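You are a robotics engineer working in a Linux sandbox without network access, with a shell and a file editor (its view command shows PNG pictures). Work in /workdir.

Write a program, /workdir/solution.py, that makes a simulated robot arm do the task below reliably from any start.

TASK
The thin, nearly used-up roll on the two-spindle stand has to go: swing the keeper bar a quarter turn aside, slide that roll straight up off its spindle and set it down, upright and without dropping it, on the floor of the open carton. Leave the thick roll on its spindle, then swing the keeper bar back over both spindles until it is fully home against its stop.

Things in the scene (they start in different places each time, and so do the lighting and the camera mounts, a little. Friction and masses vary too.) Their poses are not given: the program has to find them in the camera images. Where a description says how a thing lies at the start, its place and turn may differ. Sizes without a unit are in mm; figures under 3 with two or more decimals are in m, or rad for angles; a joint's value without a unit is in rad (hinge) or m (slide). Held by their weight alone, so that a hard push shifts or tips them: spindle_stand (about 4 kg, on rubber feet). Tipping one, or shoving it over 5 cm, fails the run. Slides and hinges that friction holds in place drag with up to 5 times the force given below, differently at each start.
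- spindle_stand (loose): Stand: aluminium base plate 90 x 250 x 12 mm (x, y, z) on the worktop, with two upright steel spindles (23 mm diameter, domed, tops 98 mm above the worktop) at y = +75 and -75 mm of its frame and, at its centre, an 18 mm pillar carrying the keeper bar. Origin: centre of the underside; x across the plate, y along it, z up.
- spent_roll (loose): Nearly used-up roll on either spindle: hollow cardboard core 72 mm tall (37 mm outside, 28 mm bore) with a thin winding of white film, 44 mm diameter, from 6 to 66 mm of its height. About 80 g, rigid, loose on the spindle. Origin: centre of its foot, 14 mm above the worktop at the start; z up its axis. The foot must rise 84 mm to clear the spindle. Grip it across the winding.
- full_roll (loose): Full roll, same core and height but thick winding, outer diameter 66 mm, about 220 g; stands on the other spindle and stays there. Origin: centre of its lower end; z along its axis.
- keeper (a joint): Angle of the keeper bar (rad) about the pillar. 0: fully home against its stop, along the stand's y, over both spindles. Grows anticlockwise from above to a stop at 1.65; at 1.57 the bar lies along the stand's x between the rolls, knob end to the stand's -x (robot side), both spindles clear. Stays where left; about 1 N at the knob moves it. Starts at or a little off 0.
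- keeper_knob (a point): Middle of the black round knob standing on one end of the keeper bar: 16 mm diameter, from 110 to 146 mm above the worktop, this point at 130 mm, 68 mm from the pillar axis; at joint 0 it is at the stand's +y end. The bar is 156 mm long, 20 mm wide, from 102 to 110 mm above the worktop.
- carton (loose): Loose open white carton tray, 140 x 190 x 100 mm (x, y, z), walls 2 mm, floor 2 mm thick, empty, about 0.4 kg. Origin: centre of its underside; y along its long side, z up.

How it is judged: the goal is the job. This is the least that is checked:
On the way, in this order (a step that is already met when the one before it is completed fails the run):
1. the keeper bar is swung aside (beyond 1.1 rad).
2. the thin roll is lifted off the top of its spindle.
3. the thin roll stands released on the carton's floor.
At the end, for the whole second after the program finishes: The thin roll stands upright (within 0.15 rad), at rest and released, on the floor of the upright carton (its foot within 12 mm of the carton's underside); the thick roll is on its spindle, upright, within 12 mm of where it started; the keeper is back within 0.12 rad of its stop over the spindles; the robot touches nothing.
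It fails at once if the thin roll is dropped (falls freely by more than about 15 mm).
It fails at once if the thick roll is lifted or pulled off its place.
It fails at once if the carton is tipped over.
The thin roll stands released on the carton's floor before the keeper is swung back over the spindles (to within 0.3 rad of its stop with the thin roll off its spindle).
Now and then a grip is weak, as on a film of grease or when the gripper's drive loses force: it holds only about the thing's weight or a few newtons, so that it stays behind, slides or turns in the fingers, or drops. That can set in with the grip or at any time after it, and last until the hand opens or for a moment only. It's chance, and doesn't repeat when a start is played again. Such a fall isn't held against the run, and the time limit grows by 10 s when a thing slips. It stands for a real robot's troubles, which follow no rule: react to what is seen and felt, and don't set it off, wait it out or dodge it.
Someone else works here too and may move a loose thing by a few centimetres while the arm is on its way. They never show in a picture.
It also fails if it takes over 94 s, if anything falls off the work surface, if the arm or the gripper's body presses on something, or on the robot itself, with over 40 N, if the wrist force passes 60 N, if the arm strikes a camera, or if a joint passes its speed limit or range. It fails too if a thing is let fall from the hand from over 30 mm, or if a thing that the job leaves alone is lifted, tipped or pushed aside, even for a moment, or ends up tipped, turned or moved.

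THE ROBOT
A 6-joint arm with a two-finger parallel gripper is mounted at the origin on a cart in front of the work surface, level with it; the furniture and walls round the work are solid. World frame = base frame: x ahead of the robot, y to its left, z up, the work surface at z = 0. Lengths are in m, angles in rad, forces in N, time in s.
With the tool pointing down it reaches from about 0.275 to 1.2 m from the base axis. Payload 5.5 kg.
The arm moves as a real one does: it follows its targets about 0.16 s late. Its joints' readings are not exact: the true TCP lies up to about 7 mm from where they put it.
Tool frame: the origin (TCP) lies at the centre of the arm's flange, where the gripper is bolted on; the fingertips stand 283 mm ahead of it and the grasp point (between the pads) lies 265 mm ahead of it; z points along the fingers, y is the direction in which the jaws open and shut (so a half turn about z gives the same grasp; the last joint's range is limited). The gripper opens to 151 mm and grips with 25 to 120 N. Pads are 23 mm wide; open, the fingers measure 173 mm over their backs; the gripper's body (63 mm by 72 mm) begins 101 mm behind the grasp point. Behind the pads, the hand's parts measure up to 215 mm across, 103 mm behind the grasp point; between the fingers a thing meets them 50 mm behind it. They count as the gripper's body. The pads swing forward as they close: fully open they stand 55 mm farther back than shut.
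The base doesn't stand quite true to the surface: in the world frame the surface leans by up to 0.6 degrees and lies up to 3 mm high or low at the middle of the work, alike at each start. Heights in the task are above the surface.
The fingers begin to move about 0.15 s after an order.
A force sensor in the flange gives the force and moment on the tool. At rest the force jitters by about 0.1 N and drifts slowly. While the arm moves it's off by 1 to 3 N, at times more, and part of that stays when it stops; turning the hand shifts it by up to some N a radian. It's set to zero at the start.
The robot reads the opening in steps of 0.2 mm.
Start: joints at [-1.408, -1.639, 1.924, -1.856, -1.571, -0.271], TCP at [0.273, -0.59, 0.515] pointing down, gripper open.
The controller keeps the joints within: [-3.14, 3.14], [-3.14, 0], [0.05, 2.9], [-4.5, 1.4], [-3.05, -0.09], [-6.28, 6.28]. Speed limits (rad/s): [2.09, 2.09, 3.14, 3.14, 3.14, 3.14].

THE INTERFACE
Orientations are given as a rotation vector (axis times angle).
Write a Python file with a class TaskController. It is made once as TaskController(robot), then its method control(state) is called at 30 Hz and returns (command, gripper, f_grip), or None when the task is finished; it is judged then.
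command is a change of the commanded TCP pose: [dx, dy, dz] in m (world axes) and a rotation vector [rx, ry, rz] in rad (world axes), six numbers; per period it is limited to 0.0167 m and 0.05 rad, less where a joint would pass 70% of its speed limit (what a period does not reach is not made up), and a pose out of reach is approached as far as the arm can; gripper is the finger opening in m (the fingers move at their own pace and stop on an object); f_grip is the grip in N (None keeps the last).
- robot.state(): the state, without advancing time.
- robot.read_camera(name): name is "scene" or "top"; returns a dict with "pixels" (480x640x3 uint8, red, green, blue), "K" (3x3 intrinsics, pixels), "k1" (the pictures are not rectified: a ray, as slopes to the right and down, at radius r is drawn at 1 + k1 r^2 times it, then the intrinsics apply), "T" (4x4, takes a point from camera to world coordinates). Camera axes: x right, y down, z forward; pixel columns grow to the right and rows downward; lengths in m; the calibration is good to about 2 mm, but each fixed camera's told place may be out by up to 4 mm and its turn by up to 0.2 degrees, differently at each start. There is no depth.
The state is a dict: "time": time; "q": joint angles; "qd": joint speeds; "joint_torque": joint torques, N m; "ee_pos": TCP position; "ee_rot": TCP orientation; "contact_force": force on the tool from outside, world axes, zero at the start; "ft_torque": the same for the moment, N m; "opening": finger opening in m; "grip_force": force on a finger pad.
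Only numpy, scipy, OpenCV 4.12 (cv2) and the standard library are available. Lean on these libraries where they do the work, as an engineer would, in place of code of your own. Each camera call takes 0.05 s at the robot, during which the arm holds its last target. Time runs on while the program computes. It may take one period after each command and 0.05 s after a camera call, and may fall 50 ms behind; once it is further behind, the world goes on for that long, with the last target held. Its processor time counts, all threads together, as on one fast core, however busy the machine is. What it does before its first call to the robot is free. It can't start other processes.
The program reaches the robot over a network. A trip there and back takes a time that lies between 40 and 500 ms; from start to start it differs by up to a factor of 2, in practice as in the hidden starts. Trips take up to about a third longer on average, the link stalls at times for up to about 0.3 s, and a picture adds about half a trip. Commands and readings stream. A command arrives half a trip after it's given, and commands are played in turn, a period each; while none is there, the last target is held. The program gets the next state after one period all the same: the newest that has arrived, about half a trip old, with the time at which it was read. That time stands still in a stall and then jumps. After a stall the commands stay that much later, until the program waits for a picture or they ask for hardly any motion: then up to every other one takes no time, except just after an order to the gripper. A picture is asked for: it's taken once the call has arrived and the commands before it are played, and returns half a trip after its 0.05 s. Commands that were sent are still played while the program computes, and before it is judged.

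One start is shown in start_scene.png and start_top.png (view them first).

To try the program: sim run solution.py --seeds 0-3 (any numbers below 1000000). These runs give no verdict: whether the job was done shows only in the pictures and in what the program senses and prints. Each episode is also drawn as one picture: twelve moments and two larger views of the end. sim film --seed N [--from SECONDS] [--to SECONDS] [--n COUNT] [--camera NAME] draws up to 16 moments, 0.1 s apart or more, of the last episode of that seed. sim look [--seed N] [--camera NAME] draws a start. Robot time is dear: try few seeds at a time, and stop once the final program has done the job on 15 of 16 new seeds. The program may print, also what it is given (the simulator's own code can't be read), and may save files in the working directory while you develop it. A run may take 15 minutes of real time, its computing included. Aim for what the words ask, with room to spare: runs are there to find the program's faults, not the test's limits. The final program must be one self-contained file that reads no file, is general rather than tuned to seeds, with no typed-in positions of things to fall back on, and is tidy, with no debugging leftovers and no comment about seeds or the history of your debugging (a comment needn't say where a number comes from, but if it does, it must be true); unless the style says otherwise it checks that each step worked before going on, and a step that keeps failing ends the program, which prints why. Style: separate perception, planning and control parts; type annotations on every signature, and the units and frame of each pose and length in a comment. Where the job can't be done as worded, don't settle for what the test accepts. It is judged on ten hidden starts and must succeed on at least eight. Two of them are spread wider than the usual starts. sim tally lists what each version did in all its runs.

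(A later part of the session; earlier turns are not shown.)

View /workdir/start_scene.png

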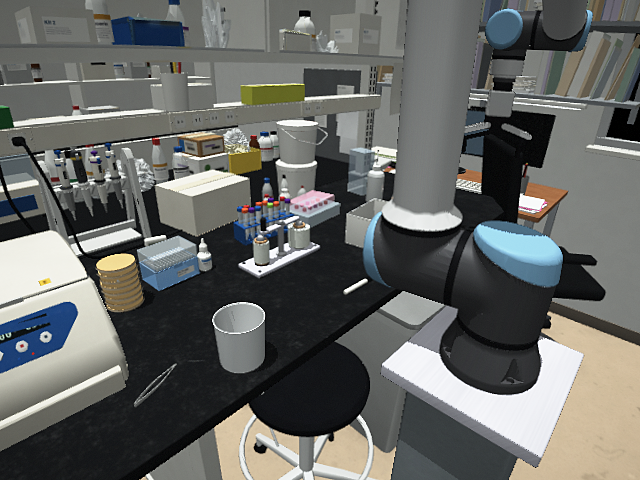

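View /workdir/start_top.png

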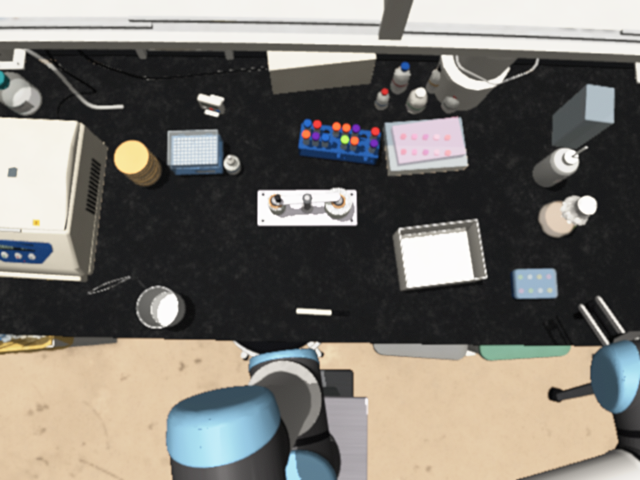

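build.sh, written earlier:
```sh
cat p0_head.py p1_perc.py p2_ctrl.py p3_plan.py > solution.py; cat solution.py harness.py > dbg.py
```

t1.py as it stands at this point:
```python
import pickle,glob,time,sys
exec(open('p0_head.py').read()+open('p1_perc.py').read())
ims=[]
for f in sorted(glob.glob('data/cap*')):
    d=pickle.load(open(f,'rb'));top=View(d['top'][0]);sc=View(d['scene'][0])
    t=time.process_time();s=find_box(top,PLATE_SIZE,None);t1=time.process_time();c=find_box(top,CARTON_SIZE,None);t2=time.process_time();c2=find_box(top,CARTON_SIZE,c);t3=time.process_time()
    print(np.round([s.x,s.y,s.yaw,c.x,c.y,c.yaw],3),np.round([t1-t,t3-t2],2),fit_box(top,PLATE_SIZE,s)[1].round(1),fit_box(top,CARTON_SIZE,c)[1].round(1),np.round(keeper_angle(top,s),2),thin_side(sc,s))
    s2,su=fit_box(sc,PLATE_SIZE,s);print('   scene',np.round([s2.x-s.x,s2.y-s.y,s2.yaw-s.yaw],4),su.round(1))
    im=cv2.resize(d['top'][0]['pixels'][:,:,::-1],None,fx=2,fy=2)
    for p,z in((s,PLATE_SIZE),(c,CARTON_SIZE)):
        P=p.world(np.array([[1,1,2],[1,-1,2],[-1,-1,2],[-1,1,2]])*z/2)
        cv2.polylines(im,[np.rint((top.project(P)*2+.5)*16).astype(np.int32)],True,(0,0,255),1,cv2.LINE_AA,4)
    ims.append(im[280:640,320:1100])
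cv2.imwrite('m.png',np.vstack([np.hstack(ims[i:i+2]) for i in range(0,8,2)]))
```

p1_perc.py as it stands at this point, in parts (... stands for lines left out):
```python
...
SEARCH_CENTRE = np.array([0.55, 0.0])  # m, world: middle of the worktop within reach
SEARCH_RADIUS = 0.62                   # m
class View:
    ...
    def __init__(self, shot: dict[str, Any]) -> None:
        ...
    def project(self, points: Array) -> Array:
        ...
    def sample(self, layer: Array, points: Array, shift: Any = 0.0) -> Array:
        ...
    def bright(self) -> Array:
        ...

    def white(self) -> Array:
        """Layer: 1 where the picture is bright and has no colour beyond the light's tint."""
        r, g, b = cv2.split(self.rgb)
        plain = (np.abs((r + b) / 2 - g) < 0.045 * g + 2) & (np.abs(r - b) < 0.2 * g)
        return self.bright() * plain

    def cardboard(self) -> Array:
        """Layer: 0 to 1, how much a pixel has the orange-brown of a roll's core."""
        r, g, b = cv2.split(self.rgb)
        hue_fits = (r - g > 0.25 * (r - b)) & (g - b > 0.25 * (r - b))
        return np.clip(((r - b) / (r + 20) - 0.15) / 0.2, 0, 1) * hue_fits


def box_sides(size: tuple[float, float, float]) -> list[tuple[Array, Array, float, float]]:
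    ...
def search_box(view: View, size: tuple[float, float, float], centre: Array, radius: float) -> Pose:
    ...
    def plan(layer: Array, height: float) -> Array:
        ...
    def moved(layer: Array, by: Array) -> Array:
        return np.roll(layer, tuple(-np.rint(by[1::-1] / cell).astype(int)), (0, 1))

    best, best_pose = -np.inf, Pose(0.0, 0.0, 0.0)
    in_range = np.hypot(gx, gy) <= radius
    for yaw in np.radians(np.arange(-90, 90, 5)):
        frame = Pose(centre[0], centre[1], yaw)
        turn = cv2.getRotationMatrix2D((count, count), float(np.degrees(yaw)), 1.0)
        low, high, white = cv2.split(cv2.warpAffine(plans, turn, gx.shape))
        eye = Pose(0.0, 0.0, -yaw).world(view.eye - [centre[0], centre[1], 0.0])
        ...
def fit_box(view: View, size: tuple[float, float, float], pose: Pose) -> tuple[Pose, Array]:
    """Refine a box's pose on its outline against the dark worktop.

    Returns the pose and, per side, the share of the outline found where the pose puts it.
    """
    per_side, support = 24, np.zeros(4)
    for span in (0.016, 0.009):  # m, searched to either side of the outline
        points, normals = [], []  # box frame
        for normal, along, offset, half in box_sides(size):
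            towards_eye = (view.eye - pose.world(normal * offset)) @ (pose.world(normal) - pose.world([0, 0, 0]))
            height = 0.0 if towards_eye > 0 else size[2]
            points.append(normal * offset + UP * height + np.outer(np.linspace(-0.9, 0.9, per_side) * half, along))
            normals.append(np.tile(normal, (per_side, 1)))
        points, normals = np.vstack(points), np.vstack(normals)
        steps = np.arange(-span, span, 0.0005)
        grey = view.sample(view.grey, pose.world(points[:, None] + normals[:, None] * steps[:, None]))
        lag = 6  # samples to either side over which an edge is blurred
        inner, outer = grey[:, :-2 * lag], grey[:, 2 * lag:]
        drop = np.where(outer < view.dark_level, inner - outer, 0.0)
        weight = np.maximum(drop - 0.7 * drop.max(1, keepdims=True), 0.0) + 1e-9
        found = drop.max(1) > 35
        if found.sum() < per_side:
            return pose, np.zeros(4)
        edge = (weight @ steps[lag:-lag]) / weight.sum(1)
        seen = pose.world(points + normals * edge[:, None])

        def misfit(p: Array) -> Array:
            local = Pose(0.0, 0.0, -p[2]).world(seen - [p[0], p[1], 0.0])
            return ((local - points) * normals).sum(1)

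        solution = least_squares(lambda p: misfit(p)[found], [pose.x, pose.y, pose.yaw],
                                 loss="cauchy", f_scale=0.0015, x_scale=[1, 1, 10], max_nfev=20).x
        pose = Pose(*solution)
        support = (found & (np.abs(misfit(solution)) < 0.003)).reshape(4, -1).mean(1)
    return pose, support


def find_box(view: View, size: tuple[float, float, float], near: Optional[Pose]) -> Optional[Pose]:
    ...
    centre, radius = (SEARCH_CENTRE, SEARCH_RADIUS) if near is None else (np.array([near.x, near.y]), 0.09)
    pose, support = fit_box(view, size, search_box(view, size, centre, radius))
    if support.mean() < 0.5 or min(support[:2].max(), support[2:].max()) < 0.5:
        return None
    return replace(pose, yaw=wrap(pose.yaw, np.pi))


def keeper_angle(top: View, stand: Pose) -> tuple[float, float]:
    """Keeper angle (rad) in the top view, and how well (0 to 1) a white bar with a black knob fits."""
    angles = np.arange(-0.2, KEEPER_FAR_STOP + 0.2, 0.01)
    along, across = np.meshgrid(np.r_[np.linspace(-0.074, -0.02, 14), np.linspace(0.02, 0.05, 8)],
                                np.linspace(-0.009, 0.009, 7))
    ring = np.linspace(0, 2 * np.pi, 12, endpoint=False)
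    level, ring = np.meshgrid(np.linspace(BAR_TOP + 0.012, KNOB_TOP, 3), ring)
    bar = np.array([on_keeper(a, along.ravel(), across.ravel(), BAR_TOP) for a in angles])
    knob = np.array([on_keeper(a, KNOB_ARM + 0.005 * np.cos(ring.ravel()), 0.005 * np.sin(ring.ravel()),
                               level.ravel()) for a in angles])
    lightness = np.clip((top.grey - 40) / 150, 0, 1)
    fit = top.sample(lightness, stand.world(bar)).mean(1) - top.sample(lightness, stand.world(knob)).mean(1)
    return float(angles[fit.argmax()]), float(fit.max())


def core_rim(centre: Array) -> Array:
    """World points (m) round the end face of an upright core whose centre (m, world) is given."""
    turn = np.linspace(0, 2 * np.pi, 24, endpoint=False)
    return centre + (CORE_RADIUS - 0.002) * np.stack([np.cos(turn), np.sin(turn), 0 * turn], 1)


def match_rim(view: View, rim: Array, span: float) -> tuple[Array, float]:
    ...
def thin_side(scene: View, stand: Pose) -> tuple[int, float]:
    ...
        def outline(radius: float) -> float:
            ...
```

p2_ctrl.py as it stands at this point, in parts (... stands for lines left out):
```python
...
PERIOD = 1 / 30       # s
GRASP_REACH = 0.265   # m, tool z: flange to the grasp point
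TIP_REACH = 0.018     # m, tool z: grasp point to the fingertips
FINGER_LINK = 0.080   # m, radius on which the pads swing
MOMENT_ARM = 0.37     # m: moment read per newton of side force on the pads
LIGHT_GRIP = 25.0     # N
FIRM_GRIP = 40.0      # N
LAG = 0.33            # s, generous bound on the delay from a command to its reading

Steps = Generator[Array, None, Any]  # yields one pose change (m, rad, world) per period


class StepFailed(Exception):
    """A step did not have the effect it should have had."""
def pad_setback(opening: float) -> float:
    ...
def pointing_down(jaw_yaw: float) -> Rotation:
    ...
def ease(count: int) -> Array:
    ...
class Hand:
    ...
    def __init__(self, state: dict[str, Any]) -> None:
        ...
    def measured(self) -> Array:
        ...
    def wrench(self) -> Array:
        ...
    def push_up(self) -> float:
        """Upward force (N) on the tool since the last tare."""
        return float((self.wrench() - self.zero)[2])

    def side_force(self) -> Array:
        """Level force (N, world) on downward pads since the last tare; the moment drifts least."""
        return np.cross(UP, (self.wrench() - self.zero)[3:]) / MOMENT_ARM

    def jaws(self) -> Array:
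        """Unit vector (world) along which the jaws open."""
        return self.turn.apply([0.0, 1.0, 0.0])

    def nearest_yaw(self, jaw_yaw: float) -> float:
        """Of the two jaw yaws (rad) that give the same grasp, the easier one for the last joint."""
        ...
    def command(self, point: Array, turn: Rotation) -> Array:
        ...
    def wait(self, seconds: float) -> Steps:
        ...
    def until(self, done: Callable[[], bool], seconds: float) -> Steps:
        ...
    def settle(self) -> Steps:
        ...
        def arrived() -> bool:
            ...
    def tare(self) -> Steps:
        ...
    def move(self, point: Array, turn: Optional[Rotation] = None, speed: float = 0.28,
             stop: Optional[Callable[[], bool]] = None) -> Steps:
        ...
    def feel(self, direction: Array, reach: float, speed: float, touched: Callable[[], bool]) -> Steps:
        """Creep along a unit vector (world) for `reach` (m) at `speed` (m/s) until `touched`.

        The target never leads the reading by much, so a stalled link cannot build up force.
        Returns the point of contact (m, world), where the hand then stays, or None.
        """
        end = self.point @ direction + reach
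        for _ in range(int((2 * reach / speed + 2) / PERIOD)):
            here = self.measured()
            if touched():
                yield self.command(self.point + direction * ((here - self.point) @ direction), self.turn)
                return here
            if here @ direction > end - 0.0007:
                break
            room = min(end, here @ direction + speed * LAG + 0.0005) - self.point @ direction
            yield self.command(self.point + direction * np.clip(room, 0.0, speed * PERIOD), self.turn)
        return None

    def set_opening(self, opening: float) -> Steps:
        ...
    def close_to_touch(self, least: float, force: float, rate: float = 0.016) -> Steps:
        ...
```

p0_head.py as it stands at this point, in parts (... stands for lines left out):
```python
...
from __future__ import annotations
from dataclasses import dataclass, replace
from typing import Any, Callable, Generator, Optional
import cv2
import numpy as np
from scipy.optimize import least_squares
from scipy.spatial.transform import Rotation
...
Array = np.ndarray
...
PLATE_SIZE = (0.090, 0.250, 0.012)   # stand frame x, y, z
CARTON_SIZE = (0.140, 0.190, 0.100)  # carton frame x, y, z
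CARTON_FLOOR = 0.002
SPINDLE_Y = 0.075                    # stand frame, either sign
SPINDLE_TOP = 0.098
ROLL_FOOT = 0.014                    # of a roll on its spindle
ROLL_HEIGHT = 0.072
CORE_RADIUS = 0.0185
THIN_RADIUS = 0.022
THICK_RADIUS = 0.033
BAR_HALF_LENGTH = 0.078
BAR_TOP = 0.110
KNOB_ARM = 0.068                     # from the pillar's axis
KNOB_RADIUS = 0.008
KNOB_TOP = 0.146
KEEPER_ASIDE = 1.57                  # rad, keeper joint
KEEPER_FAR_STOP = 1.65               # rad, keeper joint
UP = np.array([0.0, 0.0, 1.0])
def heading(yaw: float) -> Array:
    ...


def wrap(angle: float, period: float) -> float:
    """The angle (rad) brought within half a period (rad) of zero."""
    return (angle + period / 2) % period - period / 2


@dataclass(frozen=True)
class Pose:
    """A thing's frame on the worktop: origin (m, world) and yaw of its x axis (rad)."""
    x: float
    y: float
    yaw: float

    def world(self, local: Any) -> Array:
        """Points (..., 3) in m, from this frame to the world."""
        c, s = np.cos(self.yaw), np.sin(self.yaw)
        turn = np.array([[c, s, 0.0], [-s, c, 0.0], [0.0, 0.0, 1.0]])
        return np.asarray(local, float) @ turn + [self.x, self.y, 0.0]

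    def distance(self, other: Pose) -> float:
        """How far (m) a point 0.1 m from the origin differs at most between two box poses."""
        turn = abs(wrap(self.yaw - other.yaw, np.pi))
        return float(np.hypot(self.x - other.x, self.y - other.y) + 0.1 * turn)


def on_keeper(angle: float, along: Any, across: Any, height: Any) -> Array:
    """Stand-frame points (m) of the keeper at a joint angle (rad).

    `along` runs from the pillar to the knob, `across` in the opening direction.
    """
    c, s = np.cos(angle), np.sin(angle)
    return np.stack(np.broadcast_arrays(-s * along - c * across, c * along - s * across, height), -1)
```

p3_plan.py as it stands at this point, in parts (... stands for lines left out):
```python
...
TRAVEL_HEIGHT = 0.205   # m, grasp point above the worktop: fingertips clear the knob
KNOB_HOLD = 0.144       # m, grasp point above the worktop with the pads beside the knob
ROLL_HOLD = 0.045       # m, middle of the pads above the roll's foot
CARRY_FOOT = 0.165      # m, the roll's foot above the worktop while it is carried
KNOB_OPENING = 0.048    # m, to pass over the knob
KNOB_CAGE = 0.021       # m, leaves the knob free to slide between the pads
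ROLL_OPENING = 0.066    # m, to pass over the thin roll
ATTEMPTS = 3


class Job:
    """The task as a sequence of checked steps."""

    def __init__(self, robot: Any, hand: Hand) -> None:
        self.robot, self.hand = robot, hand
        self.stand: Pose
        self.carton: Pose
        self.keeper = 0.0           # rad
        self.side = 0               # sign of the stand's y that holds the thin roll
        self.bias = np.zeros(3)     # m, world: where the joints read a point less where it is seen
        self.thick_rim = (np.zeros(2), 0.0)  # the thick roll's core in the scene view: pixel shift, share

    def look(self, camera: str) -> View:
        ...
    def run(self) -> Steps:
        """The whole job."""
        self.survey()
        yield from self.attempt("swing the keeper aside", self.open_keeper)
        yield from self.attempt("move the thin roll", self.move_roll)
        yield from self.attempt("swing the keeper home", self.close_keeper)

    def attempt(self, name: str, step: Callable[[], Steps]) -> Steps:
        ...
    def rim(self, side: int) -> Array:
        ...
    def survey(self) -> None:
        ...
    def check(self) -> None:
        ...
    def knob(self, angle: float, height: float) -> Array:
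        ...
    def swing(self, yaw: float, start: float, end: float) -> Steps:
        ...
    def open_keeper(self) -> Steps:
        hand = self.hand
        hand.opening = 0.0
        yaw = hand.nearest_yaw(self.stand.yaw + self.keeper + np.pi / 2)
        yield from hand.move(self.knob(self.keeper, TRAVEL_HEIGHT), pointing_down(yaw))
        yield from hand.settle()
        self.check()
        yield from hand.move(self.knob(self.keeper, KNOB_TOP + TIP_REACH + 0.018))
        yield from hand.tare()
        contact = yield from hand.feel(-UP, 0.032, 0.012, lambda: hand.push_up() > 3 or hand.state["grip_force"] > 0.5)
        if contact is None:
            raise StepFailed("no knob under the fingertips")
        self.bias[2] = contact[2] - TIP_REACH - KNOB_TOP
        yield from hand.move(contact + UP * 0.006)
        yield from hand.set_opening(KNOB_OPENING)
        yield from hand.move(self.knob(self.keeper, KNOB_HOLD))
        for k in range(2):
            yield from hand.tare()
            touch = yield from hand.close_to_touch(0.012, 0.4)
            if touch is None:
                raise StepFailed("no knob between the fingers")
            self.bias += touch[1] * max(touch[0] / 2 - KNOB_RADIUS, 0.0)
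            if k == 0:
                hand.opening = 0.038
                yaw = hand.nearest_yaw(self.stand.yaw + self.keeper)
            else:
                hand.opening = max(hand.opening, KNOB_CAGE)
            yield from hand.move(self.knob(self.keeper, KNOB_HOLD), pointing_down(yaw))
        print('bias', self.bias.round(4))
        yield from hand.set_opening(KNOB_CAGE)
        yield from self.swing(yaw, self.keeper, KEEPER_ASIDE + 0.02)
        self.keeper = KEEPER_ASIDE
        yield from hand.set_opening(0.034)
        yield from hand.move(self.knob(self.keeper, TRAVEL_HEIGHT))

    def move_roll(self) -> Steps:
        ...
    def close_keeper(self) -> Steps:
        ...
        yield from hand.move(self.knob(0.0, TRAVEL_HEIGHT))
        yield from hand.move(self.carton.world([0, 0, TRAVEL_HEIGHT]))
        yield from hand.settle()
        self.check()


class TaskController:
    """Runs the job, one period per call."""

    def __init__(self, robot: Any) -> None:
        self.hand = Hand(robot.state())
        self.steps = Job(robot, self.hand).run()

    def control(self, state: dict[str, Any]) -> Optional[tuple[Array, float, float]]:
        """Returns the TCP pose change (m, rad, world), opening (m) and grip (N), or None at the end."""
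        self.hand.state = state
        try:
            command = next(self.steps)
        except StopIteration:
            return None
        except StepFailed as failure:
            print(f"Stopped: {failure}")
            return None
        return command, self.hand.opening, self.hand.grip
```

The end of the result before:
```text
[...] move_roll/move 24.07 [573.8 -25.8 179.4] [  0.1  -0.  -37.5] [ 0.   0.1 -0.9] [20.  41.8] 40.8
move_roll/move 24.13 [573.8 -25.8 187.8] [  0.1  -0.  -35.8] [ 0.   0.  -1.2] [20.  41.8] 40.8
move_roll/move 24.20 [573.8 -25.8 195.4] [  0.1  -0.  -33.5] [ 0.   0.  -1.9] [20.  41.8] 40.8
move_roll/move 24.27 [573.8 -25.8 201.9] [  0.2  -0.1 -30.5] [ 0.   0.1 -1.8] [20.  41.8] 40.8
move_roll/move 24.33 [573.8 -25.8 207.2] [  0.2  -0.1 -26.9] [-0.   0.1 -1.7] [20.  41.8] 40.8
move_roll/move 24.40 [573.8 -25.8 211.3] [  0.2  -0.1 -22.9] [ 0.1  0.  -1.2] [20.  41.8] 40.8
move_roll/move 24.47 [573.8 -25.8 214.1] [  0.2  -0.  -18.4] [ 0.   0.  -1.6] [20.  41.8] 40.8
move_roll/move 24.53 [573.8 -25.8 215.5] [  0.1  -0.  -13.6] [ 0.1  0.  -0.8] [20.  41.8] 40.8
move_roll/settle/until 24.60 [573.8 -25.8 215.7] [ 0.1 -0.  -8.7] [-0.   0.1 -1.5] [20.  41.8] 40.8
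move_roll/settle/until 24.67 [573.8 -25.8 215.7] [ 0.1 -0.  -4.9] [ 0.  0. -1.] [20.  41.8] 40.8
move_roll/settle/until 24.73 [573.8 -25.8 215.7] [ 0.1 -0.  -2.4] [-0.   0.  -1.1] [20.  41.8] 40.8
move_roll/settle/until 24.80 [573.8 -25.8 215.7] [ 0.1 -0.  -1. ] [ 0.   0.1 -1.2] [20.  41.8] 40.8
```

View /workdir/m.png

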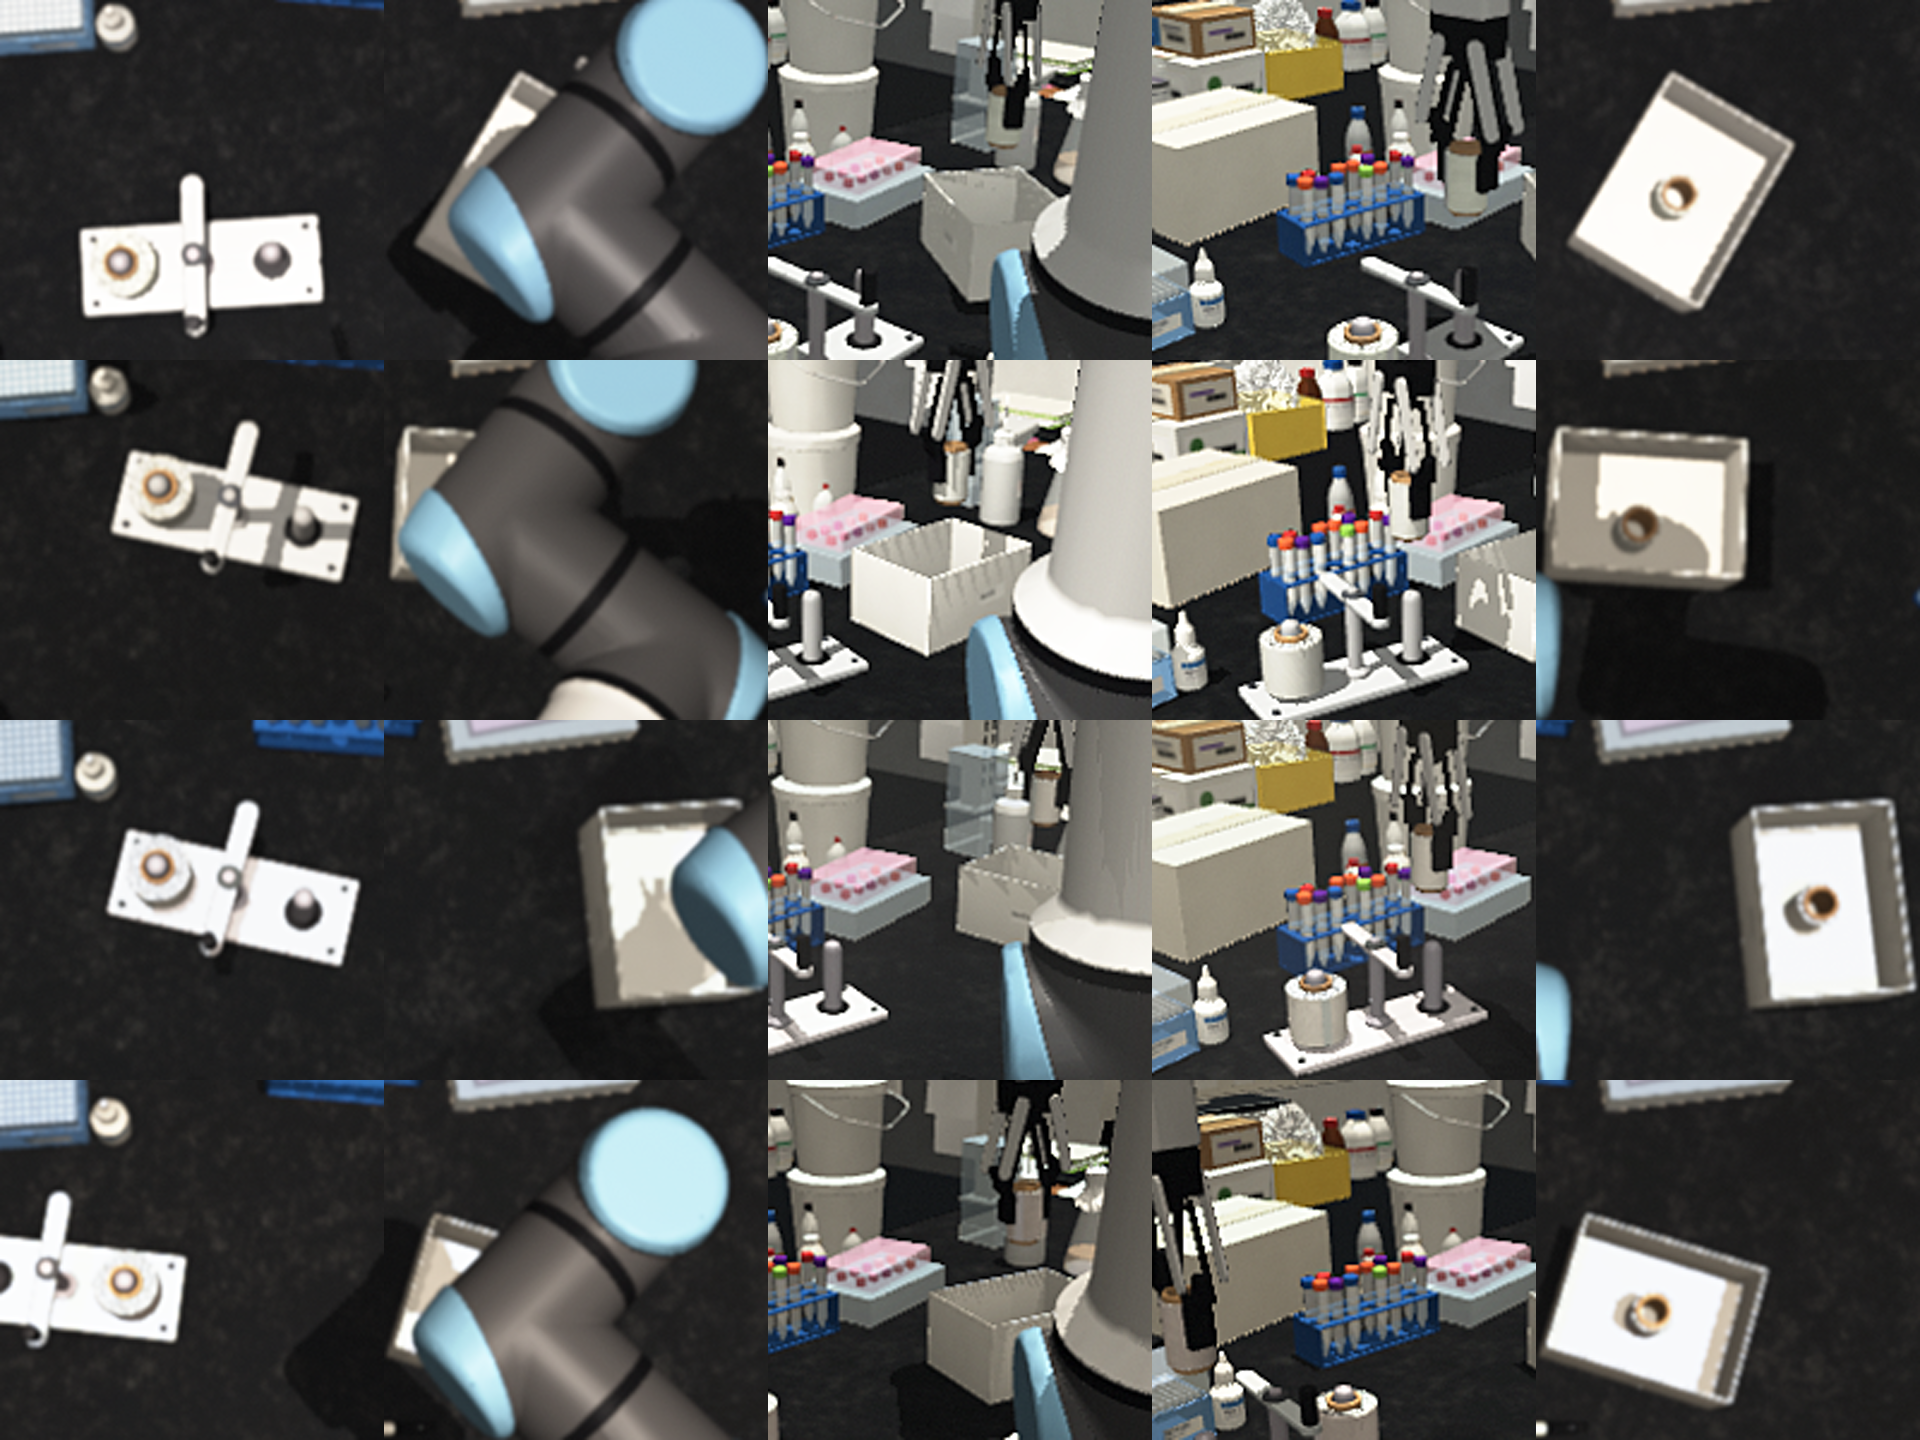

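```bash
cd /workdir; python3 - <<'E'
s=open('p1_perc.py').read()
a=s.index("def keeper_angle"); b=s.index("def core_rim")
s=s[:a]+'''def box_edges(size: tuple[float, float, float]) -> Array:
    """Points (m, box frame) along the twelve edges of a box."""
    lines = []
    for normal, along, offset, half in box_sides(size):
        level = normal * offset + np.outer(np.arange(-half, half, 0.008), along)
        lines += [level, level + UP * size[2]]
    for x in (-size[0] / 2, size[0] / 2):
        for y in (-size[1] / 2, size[1] / 2):
            lines.append([x, y, 0.0] + np.outer(np.arange(0.004, size[2], 0.006), UP))
    return np.vstack(lines)


def track_shift(before: list[View], after: list[View], edges: Array) -> tuple[Array, float]:
    """How far (m, world) a thing with these edge points (m, world) slid between two sets of views.

    Works on a partly hidden thing. Also returns the share (0 to 1) of its edges found again.
    """
    ticks = np.arange(-21, 22) * 0.003
    shifts = np.stack(np.meshgrid(ticks, ticks, 0.0), -1).reshape(-1, 3)
    agreement, full = np.zeros(len(shifts)), 1e-6
    for old, new in zip(before, after):
        template = old.sample(old.edge_directions(), edges)
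        strong = np.linalg.norm(template, axis=1) > 0.4
        if strong.any():
            found = new.sample(new.edge_directions(), edges[strong] + shifts[:, None])
            agreement += np.einsum("spk,pk->s", found, template[strong])
            full += float((template[strong] ** 2).sum())
    return shifts[agreement.argmax()], float(agreement.max() / full)


def keeper_angle(top: View, stand: Pose) -> float:
    """Keeper angle (rad) at which a white bar with a black knob best fits the top view."""
    angles = np.arange(-0.2, KEEPER_FAR_STOP + 0.2, 0.01)
    along, across = np.meshgrid(np.linspace(-0.074, -0.05, 8), np.linspace(-0.009, 0.009, 7))
    level, ring = np.meshgrid(np.linspace(BAR_TOP + 0.012, KNOB_TOP, 3), np.linspace(0, 2 * np.pi, 12, endpoint=False))
    tail = np.array([on_keeper(a, along.ravel(), across.ravel(), BAR_TOP) for a in angles])
    knob = np.array([on_keeper(a, KNOB_ARM + 0.005 * np.cos(ring.ravel()), 0.005 * np.sin(ring.ravel()),
                               level.ravel()) for a in angles])
    # The tail shows against the worktop, the knob against the plate.
    tail_light = top.sample(np.clip((top.grey - 50) / 80, 0, 1), stand.world(tail)).mean(1)
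    knob_light = top.sample(np.clip((top.grey - 40) / 150, 0, 1), stand.world(knob)).mean(1)
    return float(angles[(tail_light - 0.4 * knob_light).argmax()])


'''+s[b:]
s=s.replace('''    def cardboard(self)''','''    def edge_directions(self) -> Array:
        """Layer of two channels: the grey gradient, scaled to about unit length at clear edges."""
        smooth = cv2.GaussianBlur(np.sqrt(self.grey), (0, 0), 1.0)
        dx, dy = cv2.Sobel(smooth, -1, 1, 0), cv2.Sobel(smooth, -1, 0, 1)
        return np.dstack([dx, dy]) / np.sqrt(dx ** 2 + dy ** 2 + 25.0)[..., None]

    def cardboard(self)''')
open('p1_perc.py','w').write(s)
E
cat > t2.py <<'E'
import pickle,glob,time,sys
exec(open('p0_head.py').read()+open('p1_perc.py').read())
for f in sorted(glob.glob('data/run*')):
    log,pics=pickle.load(open(f,'rb'));V=[View(p[2]) for p in pics];print(f)
    s=find_box(V[0],PLATE_SIZE,None);c=find_box(V[0],CARTON_SIZE,None);c1=find_box(V[2],CARTON_SIZE,c)
    print('keeper',[round(keeper_angle(V[i],s),2) for i in (0,8,12)])
    for i in range(2,14,2):
        t=time.process_time()
        r=[track_shift(V[0:2],V[i:i+2],s.world(box_edges(PLATE_SIZE))),track_shift(V[0:2],V[i:i+2],c.world(box_edges(CARTON_SIZE))),track_shift(V[2:4],V[i:i+2],c1.world(box_edges(CARTON_SIZE)))]
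        print(i,[((a[:2]*1e3).round().tolist(),round(b,2)) for a,b in r],round(time.process_time()-t,2))
E
python3 -c "
import runpy;runpy.run_path('t2.py',run_name='__main__')"
```

```text
data/run_20785848.pkl
keeper [0.05, 1.51, 0.0]
2 [([3.0, -3.0], 0.72), ([-12.0, 21.0], 0.92), ([0.0, 0.0], 1.0)] 0.23
4 [([0.0, 0.0], 0.58), ([-12.0, 21.0], 0.92), ([0.0, 0.0], 1.0)] 0.23
6 [([0.0, 0.0], 0.59), ([-12.0, 21.0], 0.92), ([0.0, 0.0], 1.0)] 0.18
8 [([0.0, 0.0], 0.94), ([-12.0, 24.0], 0.65), ([3.0, 3.0], 0.63)] 0.18
10 [([0.0, 0.0], 0.64), ([-12.0, 21.0], 0.92), ([0.0, 0.0], 1.0)] 0.18
12 [([0.0, 0.0], 1.0), ([-12.0, 24.0], 0.66), ([0.0, 3.0], 0.63)] 0.19
data/run_20788071.pkl
keeper [0.08, 1.52, 0.01]
2 [([12.0, -6.0], 0.35), ([0.0, 0.0], 0.83), ([0.0, 0.0], 1.0)] 0.19
4 [([0.0, 0.0], 0.67), ([0.0, 0.0], 0.61), ([0.0, 0.0], 0.68)] 0.19
6 [([0.0, 0.0], 0.65), ([0.0, 0.0], 0.61), ([0.0, 0.0], 0.68)] 0.18
8 [([0.0, 0.0], 0.95), ([15.0, -6.0], 0.45), ([15.0, -3.0], 0.46)] 0.18
10 [([0.0, 0.0], 0.65), ([15.0, -9.0], 0.77), ([18.0, -6.0], 0.87)] 0.18
12 [([0.0, 0.0], 0.98), ([15.0, -6.0], 0.52), ([15.0, -3.0], 0.54)] 0.18
data/run_20788947.pkl
keeper [0.09, 1.53, 0.0]
2 [([-3.0, 0.0], 0.43), ([0.0, 0.0], 0.89), ([0.0, 0.0], 1.0)] 0.16
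4 [([0.0, 0.0], 0.6), ([0.0, 0.0], 0.89), ([0.0, 0.0], 1.0)] 0.16
6 [([0.0, 0.0], 0.6), ([0.0, 0.0], 0.89), ([0.0, 0.0], 1.0)] 0.19
8 [([0.0, 0.0], 0.97), ([0.0, 0.0], 0.7), ([0.0, 0.0], 0.63)] 0.18
10 [([0.0, 0.0], 0.64), ([0.0, 0.0], 0.89), ([0.0, 0.0], 1.0)] 0.16
12 [([0.0, 0.0], 0.99), ([0.0, 0.0], 0.68), ([0.0, 0.0], 0.61)] 0.18
data/run_20791775.pkl
keeper [0.13, 1.52, 0.0]
2 [([3.0, 0.0], 0.51), ([0.0, 0.0], 0.85), ([0.0, 0.0], 1.0)] 0.16
4 [([0.0, 0.0], 0.52), ([0.0, 0.0], 0.85), ([0.0, 0.0], 1.0)] 0.16
6 [([0.0, 0.0], 0.51), ([0.0, 0.0], 0.85), ([0.0, 0.0], 1.0)] 0.15
8 [([0.0, 0.0], 0.95), ([0.0, 3.0], 0.54), ([-3.0, 6.0], 0.56)] 0.16
10 [([0.0, 0.0], 0.51), ([0.0, 0.0], 0.85), ([0.0, 0.0], 1.0)] 0.15
12 [([0.0, 0.0], 0.99), ([3.0, 0.0], 0.53), ([3.0, 0.0], 0.55)] 0.15
```

```bash
cd /workdir; python3 - <<'E'
s=open('p2_ctrl.py').read()
s=s.replace("LAG = 0.33            # s, generous bound on the delay from a command to its reading","LAG = 0.3             # s, bound on the usual delay from a command to its reading")
s=s.replace("here @ direction + speed * LAG + 0.0005)","here @ direction + speed * LAG)")
s=s.replace("if here @ direction > end - 0.0007:","if here @ direction > end - 0.0005:")
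s=s.replace('''    def jaws(self)''','''    def holds(self) -> bool:
        """Whether the pads press on something."""
        return bool(self.state["grip_force"] > 0.3)

    def holds_firmly(self) -> bool:
        """Whether the pads press on the thin roll's winding with about the force asked for."""
        return bool(self.state["grip_force"] > 0.7 * self.grip
                    and abs(self.state["opening"] - 2 * THIN_RADIUS) < 0.005)

    def jaws(self)''')
open('p2_ctrl.py','w').write(s)
s=open('p1_perc.py').read()
s=s.replace("cv2.GaussianBlur(np.sqrt(self.grey), (0, 0), 1.0)","cv2.GaussianBlur(np.sqrt(np.minimum(self.grey, 150)), (0, 0), 1.0)")
s+='''@dataclass(frozen=True)
class Roll:
    """Where the thin roll is: its centre (m, world) and the unit vector (world) from foot to top."""
    centre: Array
    axis: Array

    @property
    def upright(self) -> bool:
        """Whether it stands on an end."""
        return bool(self.axis[2] > 0.9)


def find_standing(top: View, centre: Array, radius: float) -> Optional[Roll]:
    """A roll standing within `radius` (m) of the point `centre` (m, world) on its support, if any."""
    ticks = np.arange(-radius, radius + 0.001, 0.002)
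    ends = np.stack(np.meshgrid(ticks, ticks, ROLL_HEIGHT), -1).reshape(-1, 1, 3) + centre
    rim, cardboard = core_rim(np.zeros(3)), top.cardboard()
    on_rim = top.sample(cardboard, ends + rim).reshape(len(ends), 6, -1).mean(2)
    score = np.sort(on_rim, 1)[:, :4].mean(1) - top.sample(cardboard, ends + 1.9 * rim).mean(1)
    print('standing', round(float(score.max()), 2))
    return Roll(ends[score.argmax(), 0] - UP * ROLL_HEIGHT / 2, UP) if score.max() > 0.3 else None


'''
open('p1_perc.py','w').write(s)
E
cat > p3_plan.py <<'E'
# ----------------------------------------------------------------------------
# Planning
# ----------------------------------------------------------------------------
TRAVEL_HEIGHT = 0.205   # m, grasp point above the worktop: the fingertips clear the knob
KNOB_HOLD = 0.144       # m, grasp point above the worktop with the pads beside the knob
ROLL_HOLD = 0.045 - pad_setback(2 * THIN_RADIUS)  # m, grasp point above the held roll's foot
CARRY_FOOT = 0.162      # m, the carried roll's foot above the worktop: clears the knob
MAX_SLIDE = 0.040       # m the roll can slide in the pads and still be held
KNOB_OPENING = 0.048    # m, to pass over the knob
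KNOB_CAGE = 0.021       # m, leaves the knob free to slide between the pads
ROLL_OPENING = 0.066    # m, to pass over the thin roll
ROLL_SQUEEZE = 0.032    # m, grips winding or core but cannot close on a bare spindle
ATTEMPTS = 4


class Job:
    """The task as a sequence of checked steps.

    The poses of things are kept as the top camera sees them. `bias`, measured by touching
    the knob, turns them into points as the arm's joints read them.
    """

    stand: Pose
    carton: Pose
    keeper: float            # rad
    side: int                # sign of the stand's y that holds the thin roll
    rim_shift: Array         # pixels: where the scene view shows the thick roll's core, from its projection
    carton_views: list[View]  # the pictures that go with `carton`

    def __init__(self, robot: Any, hand: Hand) -> None:
        self.robot, self.hand = robot, hand
        self.lookout = hand.point.copy()  # m, world: at its start the hand hides nothing
        self.bias = np.zeros(3)           # m, world

    def run(self) -> Steps:
        """The whole job."""
        yield from self.attempt("find the stand and the carton", self.first_look)
        yield from self.attempt("swing the keeper aside", self.open_keeper)
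        yield from self.attempt("stand the thin roll in the carton", self.move_roll)
        yield from self.attempt("swing the keeper home", self.close_keeper)

    def attempt(self, aim: str, step: Callable[[bool], Steps]) -> Steps:
        """Run a step until it works; the step is told whether it has failed before."""
        for count in range(ATTEMPTS):
            try:
                return (yield from step(count > 0))
            except StepFailed as failure:
                print(f"{self.hand.state['time']:.1f} s, trying to {aim}: {failure}")
        yield from self.back_off()
        raise StepFailed(f"could not {aim} in {ATTEMPTS} attempts")

    # -- looking ---------------------------------------------------------------

    def look(self) -> list[View]:
        """New top and scene views."""
        return [View(self.robot.read_camera(name)) for name in ("top", "scene")]

    def spindle(self, side: int, height: float) -> Array:
        """Point (m, world) on a spindle's axis at a height (m) above the worktop."""
        return self.stand.world([0.0, side * SPINDLE_Y, height])

    def find_thick_rim(self, scene: View) -> tuple[Array, float]:
        """Pixel shift and match (0 to 1) of the thick roll's core in a scene view."""
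        return match_rim(scene, core_rim(self.spindle(-self.side, ROLL_FOOT + ROLL_HEIGHT)), 8)

    def first_look(self, again: bool) -> Steps:
        """Find everything from scratch."""
        yield from self.hand.wait(0.3 if again else 0.0)
        top, scene = views = self.look()
        stand, carton = find_box(top, PLATE_SIZE, None), find_box(top, CARTON_SIZE, None)
        if stand is None or carton is None:
            raise StepFailed("the stand is not in sight" if stand is None else "the carton is not in sight")
        self.side, margin = thin_side(scene, stand)
        if margin < 30:
            raise StepFailed("the two rolls cannot be told apart")
        self.adopt(views, stand, carton)

    def adopt(self, views: list[View], stand: Pose, carton: Pose) -> None:
        """Take these poses, found in unobstructed views, as the state of the scene."""
        self.stand, self.carton, self.carton_views = stand, carton, views
        self.keeper = float(np.clip(keeper_angle(views[0], stand), 0.0, KEEPER_FAR_STOP))
        self.rim_shift, _ = self.find_thick_rim(views[1])

    def survey(self) -> Steps:
        """Move out of the cameras' way and measure the scene again; returns the top view."""
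        yield from self.back_off()
        yield from self.hand.move(self.lookout)
        yield from self.hand.settle()
        views = self.look()
        stand = find_box(views[0], PLATE_SIZE, self.stand)
        carton = find_box(views[0], CARTON_SIZE, self.carton)
        if stand is None or carton is None:
            raise StepFailed("the stand or the carton is no longer in sight")
        self.adopt(views, stand, carton)
        return views[0]

    def check_scene(self) -> View:
        """With the hand over the stand: fail if that has moved, follow the carton; returns the top view."""
        top, scene = views = self.look()
        shift, share = self.find_thick_rim(scene)
        print('rim', shift - self.rim_shift, round(share, 2))
        if share < 0.3 or np.linalg.norm(shift - self.rim_shift) > 2.1:
            raise StepFailed("the stand has moved")
        carton = find_box(top, CARTON_SIZE, self.carton)
        if carton is not None and fit_box(top, CARTON_SIZE, carton)[1].mean() > 0.7:
            self.carton, self.carton_views = carton, views
        return top

    def carton_now(self) -> Pose:
        """The carton's pose, from what the arm above it leaves visible."""
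        edges = self.carton.world(box_edges(CARTON_SIZE))
        shift, share = track_shift(self.carton_views, self.look(), edges)
        print('carton shift', shift, round(share, 2))
        if share < 0.25:
            return self.carton
        return replace(self.carton, x=self.carton.x + shift[0], y=self.carton.y + shift[1])

    # -- travelling ------------------------------------------------------------

    def back_off(self) -> Steps:
        """Rise straight to the travel height."""
        hand = self.hand
        rise = TRAVEL_HEIGHT + self.bias[2] - hand.point[2]
        if rise > 0.001:
            yield from hand.move(hand.point + UP * rise, speed=0.15)

    def hover(self, point: Array, jaw_yaw: float, opening: float) -> Steps:
        """Bring the empty hand to rest over a seen point (m, world); returns the jaw yaw (rad) taken."""
        hand = self.hand
        yield from self.back_off()
        hand.opening, jaw_yaw = opening, hand.nearest_yaw(jaw_yaw)
        yield from hand.move(np.r_[point[:2], TRAVEL_HEIGHT] + self.bias, pointing_down(jaw_yaw))
        yield from hand.settle()
        yield from hand.set_opening(opening)
        return jaw_yaw

    # -- the keeper ------------------------------------------------------------

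    def knob(self, angle: float, height: float = KNOB_HOLD) -> Array:
        """Seen point (m, world) on the knob's axis at a keeper angle (rad) and a height (m)."""
        return self.stand.world(on_keeper(angle, KNOB_ARM, 0.0, height))

    def touch_knob_top(self) -> Steps:
        """Measure the height bias with the shut fingertips."""
        hand = self.hand
        yield from hand.move(self.knob(self.keeper, KNOB_TOP + TIP_REACH + 0.020) + self.bias * [1, 1, 0])
        yield from hand.tare()
        contact = yield from hand.feel(-UP, 0.032, 0.010, lambda: hand.push_up() > 3 or hand.holds())
        if contact is None:
            raise StepFailed("no knob under the fingertips")
        self.bias[2] = contact[2] - TIP_REACH - KNOB_TOP
        yield from hand.move(contact + UP * 0.006)

    def centre_on_knob(self, opening: float) -> Steps:
        """Measure the bias along the jaws by closing on the knob, then open to `opening` (m) round it."""
        hand = self.hand
        yield from hand.tare()
        touch = yield from hand.close_to_touch(0.012, 0.4)
        if touch is None:
            yield from hand.set_opening(KNOB_OPENING)
            raise StepFailed("no knob between the fingers")
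        gap, towards = touch
        self.bias += towards * max(gap / 2 - KNOB_RADIUS, 0.0)
        hand.opening = max(gap, opening)
        yield from hand.move(self.knob(self.keeper) + self.bias)
        yield from hand.set_opening(opening)

    def swing(self, jaw_yaw: float, end: float) -> Steps:
        """Lead the caged knob to the angle `end` (rad); the jaws turn with it from `jaw_yaw` (rad)."""
        hand, start = self.hand, self.keeper
        for share in ease(int((0.4 + abs(end - start) / 0.75) / PERIOD)):
            if np.linalg.norm(hand.side_force()) > 15:
                yield hand.command(hand.measured(), Rotation.from_rotvec(hand.state["ee_rot"]))
                yield from hand.set_opening(KNOB_OPENING)
                raise StepFailed("the keeper resists")
            self.keeper = start + share * (end - start)
            yield hand.command(self.knob(self.keeper) + self.bias, pointing_down(jaw_yaw + self.keeper - start))
        yield from hand.settle()

    def open_keeper(self, again: bool) -> Steps:
        """Find the knob by touch and swing the keeper a quarter turn aside."""
        hand = self.hand
        if again:
            yield from self.survey()
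        yield from self.hover(self.knob(self.keeper), self.stand.yaw + self.keeper + np.pi / 2, 0.0)
        self.check_scene()
        yield from self.touch_knob_top()
        yield from hand.set_opening(KNOB_OPENING)
        yield from hand.move(self.knob(self.keeper) + self.bias)
        yield from self.centre_on_knob(0.042)
        jaw_yaw = hand.nearest_yaw(self.stand.yaw + self.keeper)
        yield from hand.move(hand.point, pointing_down(jaw_yaw))
        yield from self.centre_on_knob(KNOB_CAGE)
        print('bias', self.bias.round(4))
        slack = (KNOB_CAGE / 2 - KNOB_RADIUS) / KNOB_ARM  # rad the knob trails the hand
        yield from self.swing(jaw_yaw, KEEPER_ASIDE + slack)
        self.keeper = KEEPER_ASIDE
        yield from hand.move(self.knob(self.keeper) + self.bias)
        yield from hand.tare()
        touch = yield from hand.close_to_touch(0.012, 0.4)
        yield from hand.set_opening(0.034)
        if touch is None:
            raise StepFailed("the knob did not come along")

    def close_keeper(self, again: bool) -> Steps:
        """Swing the keeper back, press it lightly to its stop and check that from above."""
        hand = self.hand
        if again:
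            yield from self.survey()
        jaw_yaw = yield from self.hover(self.knob(self.keeper), self.stand.yaw + self.keeper, KNOB_OPENING)
        if again:
            self.check_scene()
        yield from hand.move(self.knob(self.keeper) + self.bias, speed=0.1)
        yield from hand.tare()
        yield from hand.close_to_touch(KNOB_CAGE, 8.0, rate=0.03)
        yield from self.swing(jaw_yaw, 0.04)
        home = heading(self.stand.yaw)
        start = hand.point
        stop = yield from hand.feel(home, 0.014, 0.004, lambda: -hand.side_force() @ home > 7.0)
        print('stop', stop is not None and round((stop - start) @ home, 4))
        yield from hand.set_opening(0.034)
        yield from self.back_off()
        yield from hand.move(self.carton.world(UP * TRAVEL_HEIGHT) + self.bias)
        yield from hand.settle()
        top = self.look()[0]
        stand = find_box(top, PLATE_SIZE, self.stand)
        angle = None if stand is None else keeper_angle(top, stand)
        print('home', angle)
        if (stop is None and angle is None) or (angle is not None and angle > (0.04 if stop is None else 0.09)):
            raise StepFailed("the keeper is not at its stop")

    # -- the roll --------------------------------------------------------------

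    def grip_roll(self) -> Steps:
        """With the open pads either side of the roll: centre on it by touch and grip."""
        hand = self.hand
        yield from hand.tare()
        touch = yield from hand.close_to_touch(2 * THIN_RADIUS - 0.004, 2.0, rate=0.02)
        if touch is None:
            yield from hand.set_opening(ROLL_OPENING)
            raise StepFailed("no roll between the fingers")
        gap, towards = touch
        if gap > 2 * THIN_RADIUS + 0.001:
            yield from hand.move(hand.point + towards * (gap / 2 - THIN_RADIUS + 0.0015))
        hand.opening, hand.grip = ROLL_SQUEEZE, FIRM_GRIP
        yield from hand.wait(0.5)
        yield from hand.until(hand.holds_firmly, 0.5)

    def release(self) -> Steps:
        """Open the fingers clear of the roll."""
        self.hand.grip = LIGHT_GRIP
        yield from self.hand.set_opening(ROLL_OPENING - 0.004)

    def lift(self, seat: Array) -> Steps:
        """Raise the gripped roll from the hand point `seat` (m, world) to the carrying height.

        If the grip weakens on the way, the roll is put back. Returns whether it is up.
        """
        hand = self.hand
        top = np.r_[seat[:2], CARRY_FOOT + ROLL_HOLD + self.bias[2]]
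        for _ in range(ATTEMPTS):
            yield from hand.move(top, speed=0.1, stop=lambda: not hand.holds_firmly())
            if hand.holds_firmly():
                return True
            print(f"{hand.state['time']:.1f} s: the grip is weak")
            if (yield from hand.move(seat, speed=0.06, stop=lambda: hand.holds_firmly() or not hand.holds())):
                yield from hand.settle()
                return False
            if not hand.holds():
                break
        raise StepFailed("the roll slipped out of the fingers")

    def pick(self, roll: Roll, jaw_yaw: float, on_spindle: bool) -> Steps:
        """Take up the standing roll, the jaws at a yaw (rad)."""
        hand = self.hand
        yield from self.hover(roll.centre, jaw_yaw, ROLL_OPENING)
        if on_spindle:
            self.check_scene()
        yield from hand.move(roll.centre + UP * (ROLL_HOLD - ROLL_HEIGHT / 2) + self.bias, speed=0.1)
        for _ in range(ATTEMPTS):
            yield from self.grip_roll()
            if (yield from self.lift(hand.point)):
                return
            yield from self.release()
        raise StepFailed("the grip does not hold")

    def carry(self, point: Array, turn: Optional[Rotation] = None, speed: float = 0.28) -> Steps:
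        """Move with the roll to a hand point (m, world); fail if it leaves the fingers."""
        hand = self.hand
        yield from hand.move(point, turn, speed, stop=lambda: not hand.holds())
        if not hand.holds():
            raise StepFailed("the roll slipped out of the fingers")

    def set_down(self, floor: Array) -> Steps:
        """Lower the held roll until it stands on a seen point (m, world), and let go."""
        hand = self.hand
        seat = floor + UP * ROLL_HOLD + self.bias
        yield from self.carry(seat + UP * MAX_SLIDE, speed=0.12)
        yield from hand.tare()
        contact = yield from hand.feel(-UP, MAX_SLIDE + 0.012, 0.0055, lambda: hand.push_up() > 2.5 or not hand.holds())
        print('floor', contact is not None and round(contact[2] - seat[2], 4), hand.state['opening'], hand.state['grip_force'])
        yield from hand.wait(0.2)
        yield from self.release()

    def place(self) -> Steps:
        """Stand the held roll in the middle of the carton, the jaws along its long side."""
        hand = self.hand
        above = UP * (CARRY_FOOT + ROLL_HOLD) + self.bias
        yield from self.carry(self.carton.world([0, 0, 0]) + above,
                              pointing_down(hand.nearest_yaw(self.carton.yaw + np.pi / 2)))
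        carton = self.carton_now()
        yield from self.carry(carton.world([0, 0, 0]) + above)
        yield from self.set_down(carton.world(UP * CARTON_FLOOR))

    def stands_in_carton(self, top: View) -> bool:
        """Whether the top view shows the roll upright within the carton's walls."""
        roll = find_standing(top, self.carton.world(UP * CARTON_FLOOR), 0.08)
        return roll is not None and self.carton.contains(roll.centre, CARTON_SIZE)

    def move_roll(self, again: bool) -> Steps:
        """Bring the thin roll from wherever it is to the carton and check that it stands there."""
        roll = Roll(self.spindle(self.side, ROLL_FOOT + ROLL_HEIGHT / 2), UP)
        if again:
            top = yield from self.survey()
            if self.stands_in_carton(top):
                return
            if find_standing(top, self.spindle(self.side, ROLL_FOOT), 0.008) is None:
                raise StepFailed("the roll is not in sight")
            roll = Roll(self.spindle(self.side, ROLL_FOOT + ROLL_HEIGHT / 2), UP)
        yield from self.pick(roll, self.stand.yaw, True)
        yield from self.place()
        yield from self.hover(self.knob(self.keeper), self.stand.yaw + self.keeper, KNOB_OPENING)
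        if not self.stands_in_carton(self.check_scene()):
            raise StepFailed("the roll is not seen standing in the carton")


class TaskController:
    """Runs the job, one period per call."""

    def __init__(self, robot: Any) -> None:
        self.hand = Hand(robot.state())
        self.steps = Job(robot, self.hand).run()

    def control(self, state: dict[str, Any]) -> Optional[tuple[Array, float, float]]:
        """Returns the TCP pose change (m, rad, world), opening (m) and grip (N), or None at the end."""
        self.hand.state = state
        try:
            command = next(self.steps)
        except StopIteration:
            return None
        except StepFailed as failure:
            print(f"Stopped: {failure}")
            return None
        return command, self.hand.opening, self.hand.grip
E
python3 - <<'E'
s=open('/workdir/p0_head.py').read()
a=s.index("    def distance"); b=s.index("def on_keeper")
s=s[:a]+'''    def local(self, points: Array) -> Array:
        """Points (..., 3) in m, from the world to this frame."""
        return Pose(0.0, 0.0, -self.yaw).world(points - [self.x, self.y, 0.0])

    def contains(self, points: Array, size: tuple[float, float, float], margin: float = 0.0) -> Array:
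        """Which world points (m) lie over a box of this pose and size (m), grown by `margin` (m)."""
        return (np.abs(self.local(points)[..., :2]) < np.array(size[:2]) / 2 + margin).all(-1)


'''+s[b:]
open('/workdir/p0_head.py','w').write(s)
s=open('/workdir/p1_perc.py').read()
s=s.replace("eye = Pose(0.0, 0.0, -yaw).world(view.eye - [centre[0], centre[1], 0.0])","eye = frame.local(view.eye)")
s=s.replace('''            local = Pose(0.0, 0.0, -p[2]).world(seen - [p[0], p[1], 0.0])
            return ((local - points) * normals).sum(1)''','''            return ((Pose(*p).local(seen) - points) * normals).sum(1)''')
s=s.replace('''            towards_eye = (view.eye - pose.world(normal * offset)) @ (pose.world(normal) - pose.world([0, 0, 0]))
            height = 0.0 if towards_eye > 0 else size[2]
''','''            height = 0.0 if pose.local(view.eye) @ normal > offset else size[2]
''')
open('/workdir/p1_perc.py','w').write(s)
E
python3 -c "
import runpy;runpy.run_path('t2.py',run_name='__main__')" | grep -E "^(2|8) "; sh build.sh; sim run dbg.py --seeds 6-11
```

```text
2 [([3.0, -3.0], 0.7), ([-12.0, 24.0], 0.92), ([3.0, 0.0], 1.01)] 0.19
8 [([0.0, 0.0], 0.95), ([-12.0, 24.0], 0.72), ([3.0, 3.0], 0.68)] 0.17
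2 [([-3.0, 3.0], 0.34), ([0.0, 0.0], 0.92), ([0.0, 0.0], 1.0)] 0.19
8 [([0.0, 0.0], 0.96), ([15.0, -6.0], 0.46), ([15.0, -3.0], 0.49)] 0.16
2 [([-6.0, 3.0], 0.46), ([0.0, 0.0], 0.89), ([0.0, 0.0], 1.0)] 0.14
8 [([0.0, 0.0], 0.99), ([0.0, 0.0], 0.72), ([0.0, 0.0], 0.64)] 0.15
2 [([3.0, -3.0], 0.55), ([0.0, 0.0], 0.83), ([0.0, 3.0], 1.01)] 0.14
8 [([0.0, 0.0], 0.97), ([0.0, 3.0], 0.56), ([-3.0, 6.0], 0.57)] 0.14
seed 6: ran (54.54 s, 0.54 s of it while the program computed)
  peaks (forces smoothed over 0.04 s; joint_speed as a share of its limit): {'wrist_N': 15.63, 'joint_speed': 0.59}
  printed:
    rim [0. 0.] 0.73
    bias [ 0.0031 -0.0018  0.0103]
    rim [-0.5  0. ] 0.74
    carton shift [0.003 0.    0.   ] 0.58
    floor -0.0048 0.0426 41.545241118367926
    rim [0. 0.] 0.73
    standing 0.61
    stop 0.0029
    home 0.020000000000000184
    data/run_21315860.pkl
seed 7: ran (54.56 s, 0.55 s of it while the program computed)
  peaks (forces smoothed over 0.04 s; joint_speed as a share of its limit): {'wrist_N': 16.97, 'joint_speed': 0.62}
  printed:
    rim [0. 0.] 0.67
    bias [ 0.0013 -0.0034  0.0086]
    rim [ 0.  -0.5] 0.64
    carton shift [0. 0. 0.] 0.31
    floor -0.0032 0.041600000000000005 41.667094719190445
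    rim [0. 0.] 0.68
    standing 0.56
    stop 0.0041
    home 0.020000000000000184
    data/run_21318307.pkl
seed 8: ran (58.84 s, 0.63 s of it while the program computed)
  peaks (forces smoothed over 0.04 s; joint_speed as a share of its limit): {'wrist_N': 15.56, 'joint_speed': 0.69}; upsets: ['carton was moved 16 mm at 28.7 s']
  printed:
    rim [0. 0.] 0.76
    bias [ 0.0037 -0.      0.0106]
    rim [0. 0.] 0.57
    carton shift [0.003 0.    0.   ] 0.41
    floor -0.0054 0.0422 41.66993636624284
    rim [0. 0.] 0.57
    standing 0.73
    stop 0.0036
    home 0.030000000000000193
    data/run_21336225.pkl
seed 9: ran (50.52 s, 0.65 s of it while the program computed)
  peaks (forces smoothed over 0.04 s; joint_speed as a share of its limit): {'wrist_N': 16.6, 'joint_speed': 0.44}; upsets: ['carton was moved 22 mm at 26.9 s']
  printed:
    rim [-0.5  0. ] 0.69
    bias [-0.0012 -0.0032  0.0075]
    rim [ 0. -1.] 0.44
    carton shift [-0.021 -0.009  0.   ] 0.51
    floor -0.0033 0.041600000000000005 41.883575117681175
    rim [ 0. -1.] 0.46
    standing 0.53
    stop 0.0024
    home 0.05000000000000021
    data/run_21313978.pkl
seed 10: ran (49.77 s, 0.62 s of it while the program computed)
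  peaks (forces smoothed over 0.04 s; joint_speed as a share of its limit): {'wrist_N': 26.2, 'joint_speed': 0.6}
  printed:
    rim [0. 0.] 0.7
    bias [ 0.0017 -0.0041  0.008 ]
    rim [0. 0.] 0.71
    carton shift [0.    0.003 0.   ] 0.64
    floor -0.0016 0.0424 41.84035752059572
    rim [0. 0.] 0.68
    standing 0.71
    stop 0.0049
    home 0.010000000000000175
    data/run_21378260.pkl
seed 11: ran (54.59 s, 0.78 s of it while the program computed)
  peaks (forces smoothed over 0.04 s; joint_speed as a share of its limit): {'wrist_N': 14.16, 'joint_speed': 0.5}
  printed:
    rim [0. 0.] 0.73
    bias [ 0.0074 -0.0015  0.0092]
    rim [0. 0.] 0.72
    carton shift [-0.003  0.003  0.   ] 0.56
    floor -0.0039 0.042800000000000005 41.37463285804543
    rim [0. 0.] 0.73
    standing 0.89
    stop 0.0058
    home 1.6653345369377348e-16
    data/run_21388670.pkl
seed 6 drawn, picture: /workdir/pics/film_20_6.png
seed 7 drawn, picture: /workdir/pics/film_20_7.png
seed 8 drawn, picture: /workdir/pics/film_20_8.png
seed 9 drawn, picture: /workdir/pics/film_20_9.png
seed 10 drawn, picture: /workdir/pics/film_20_10.png
seed 11 drawn, picture: /workdir/pics/film_20_11.png
6 run
```

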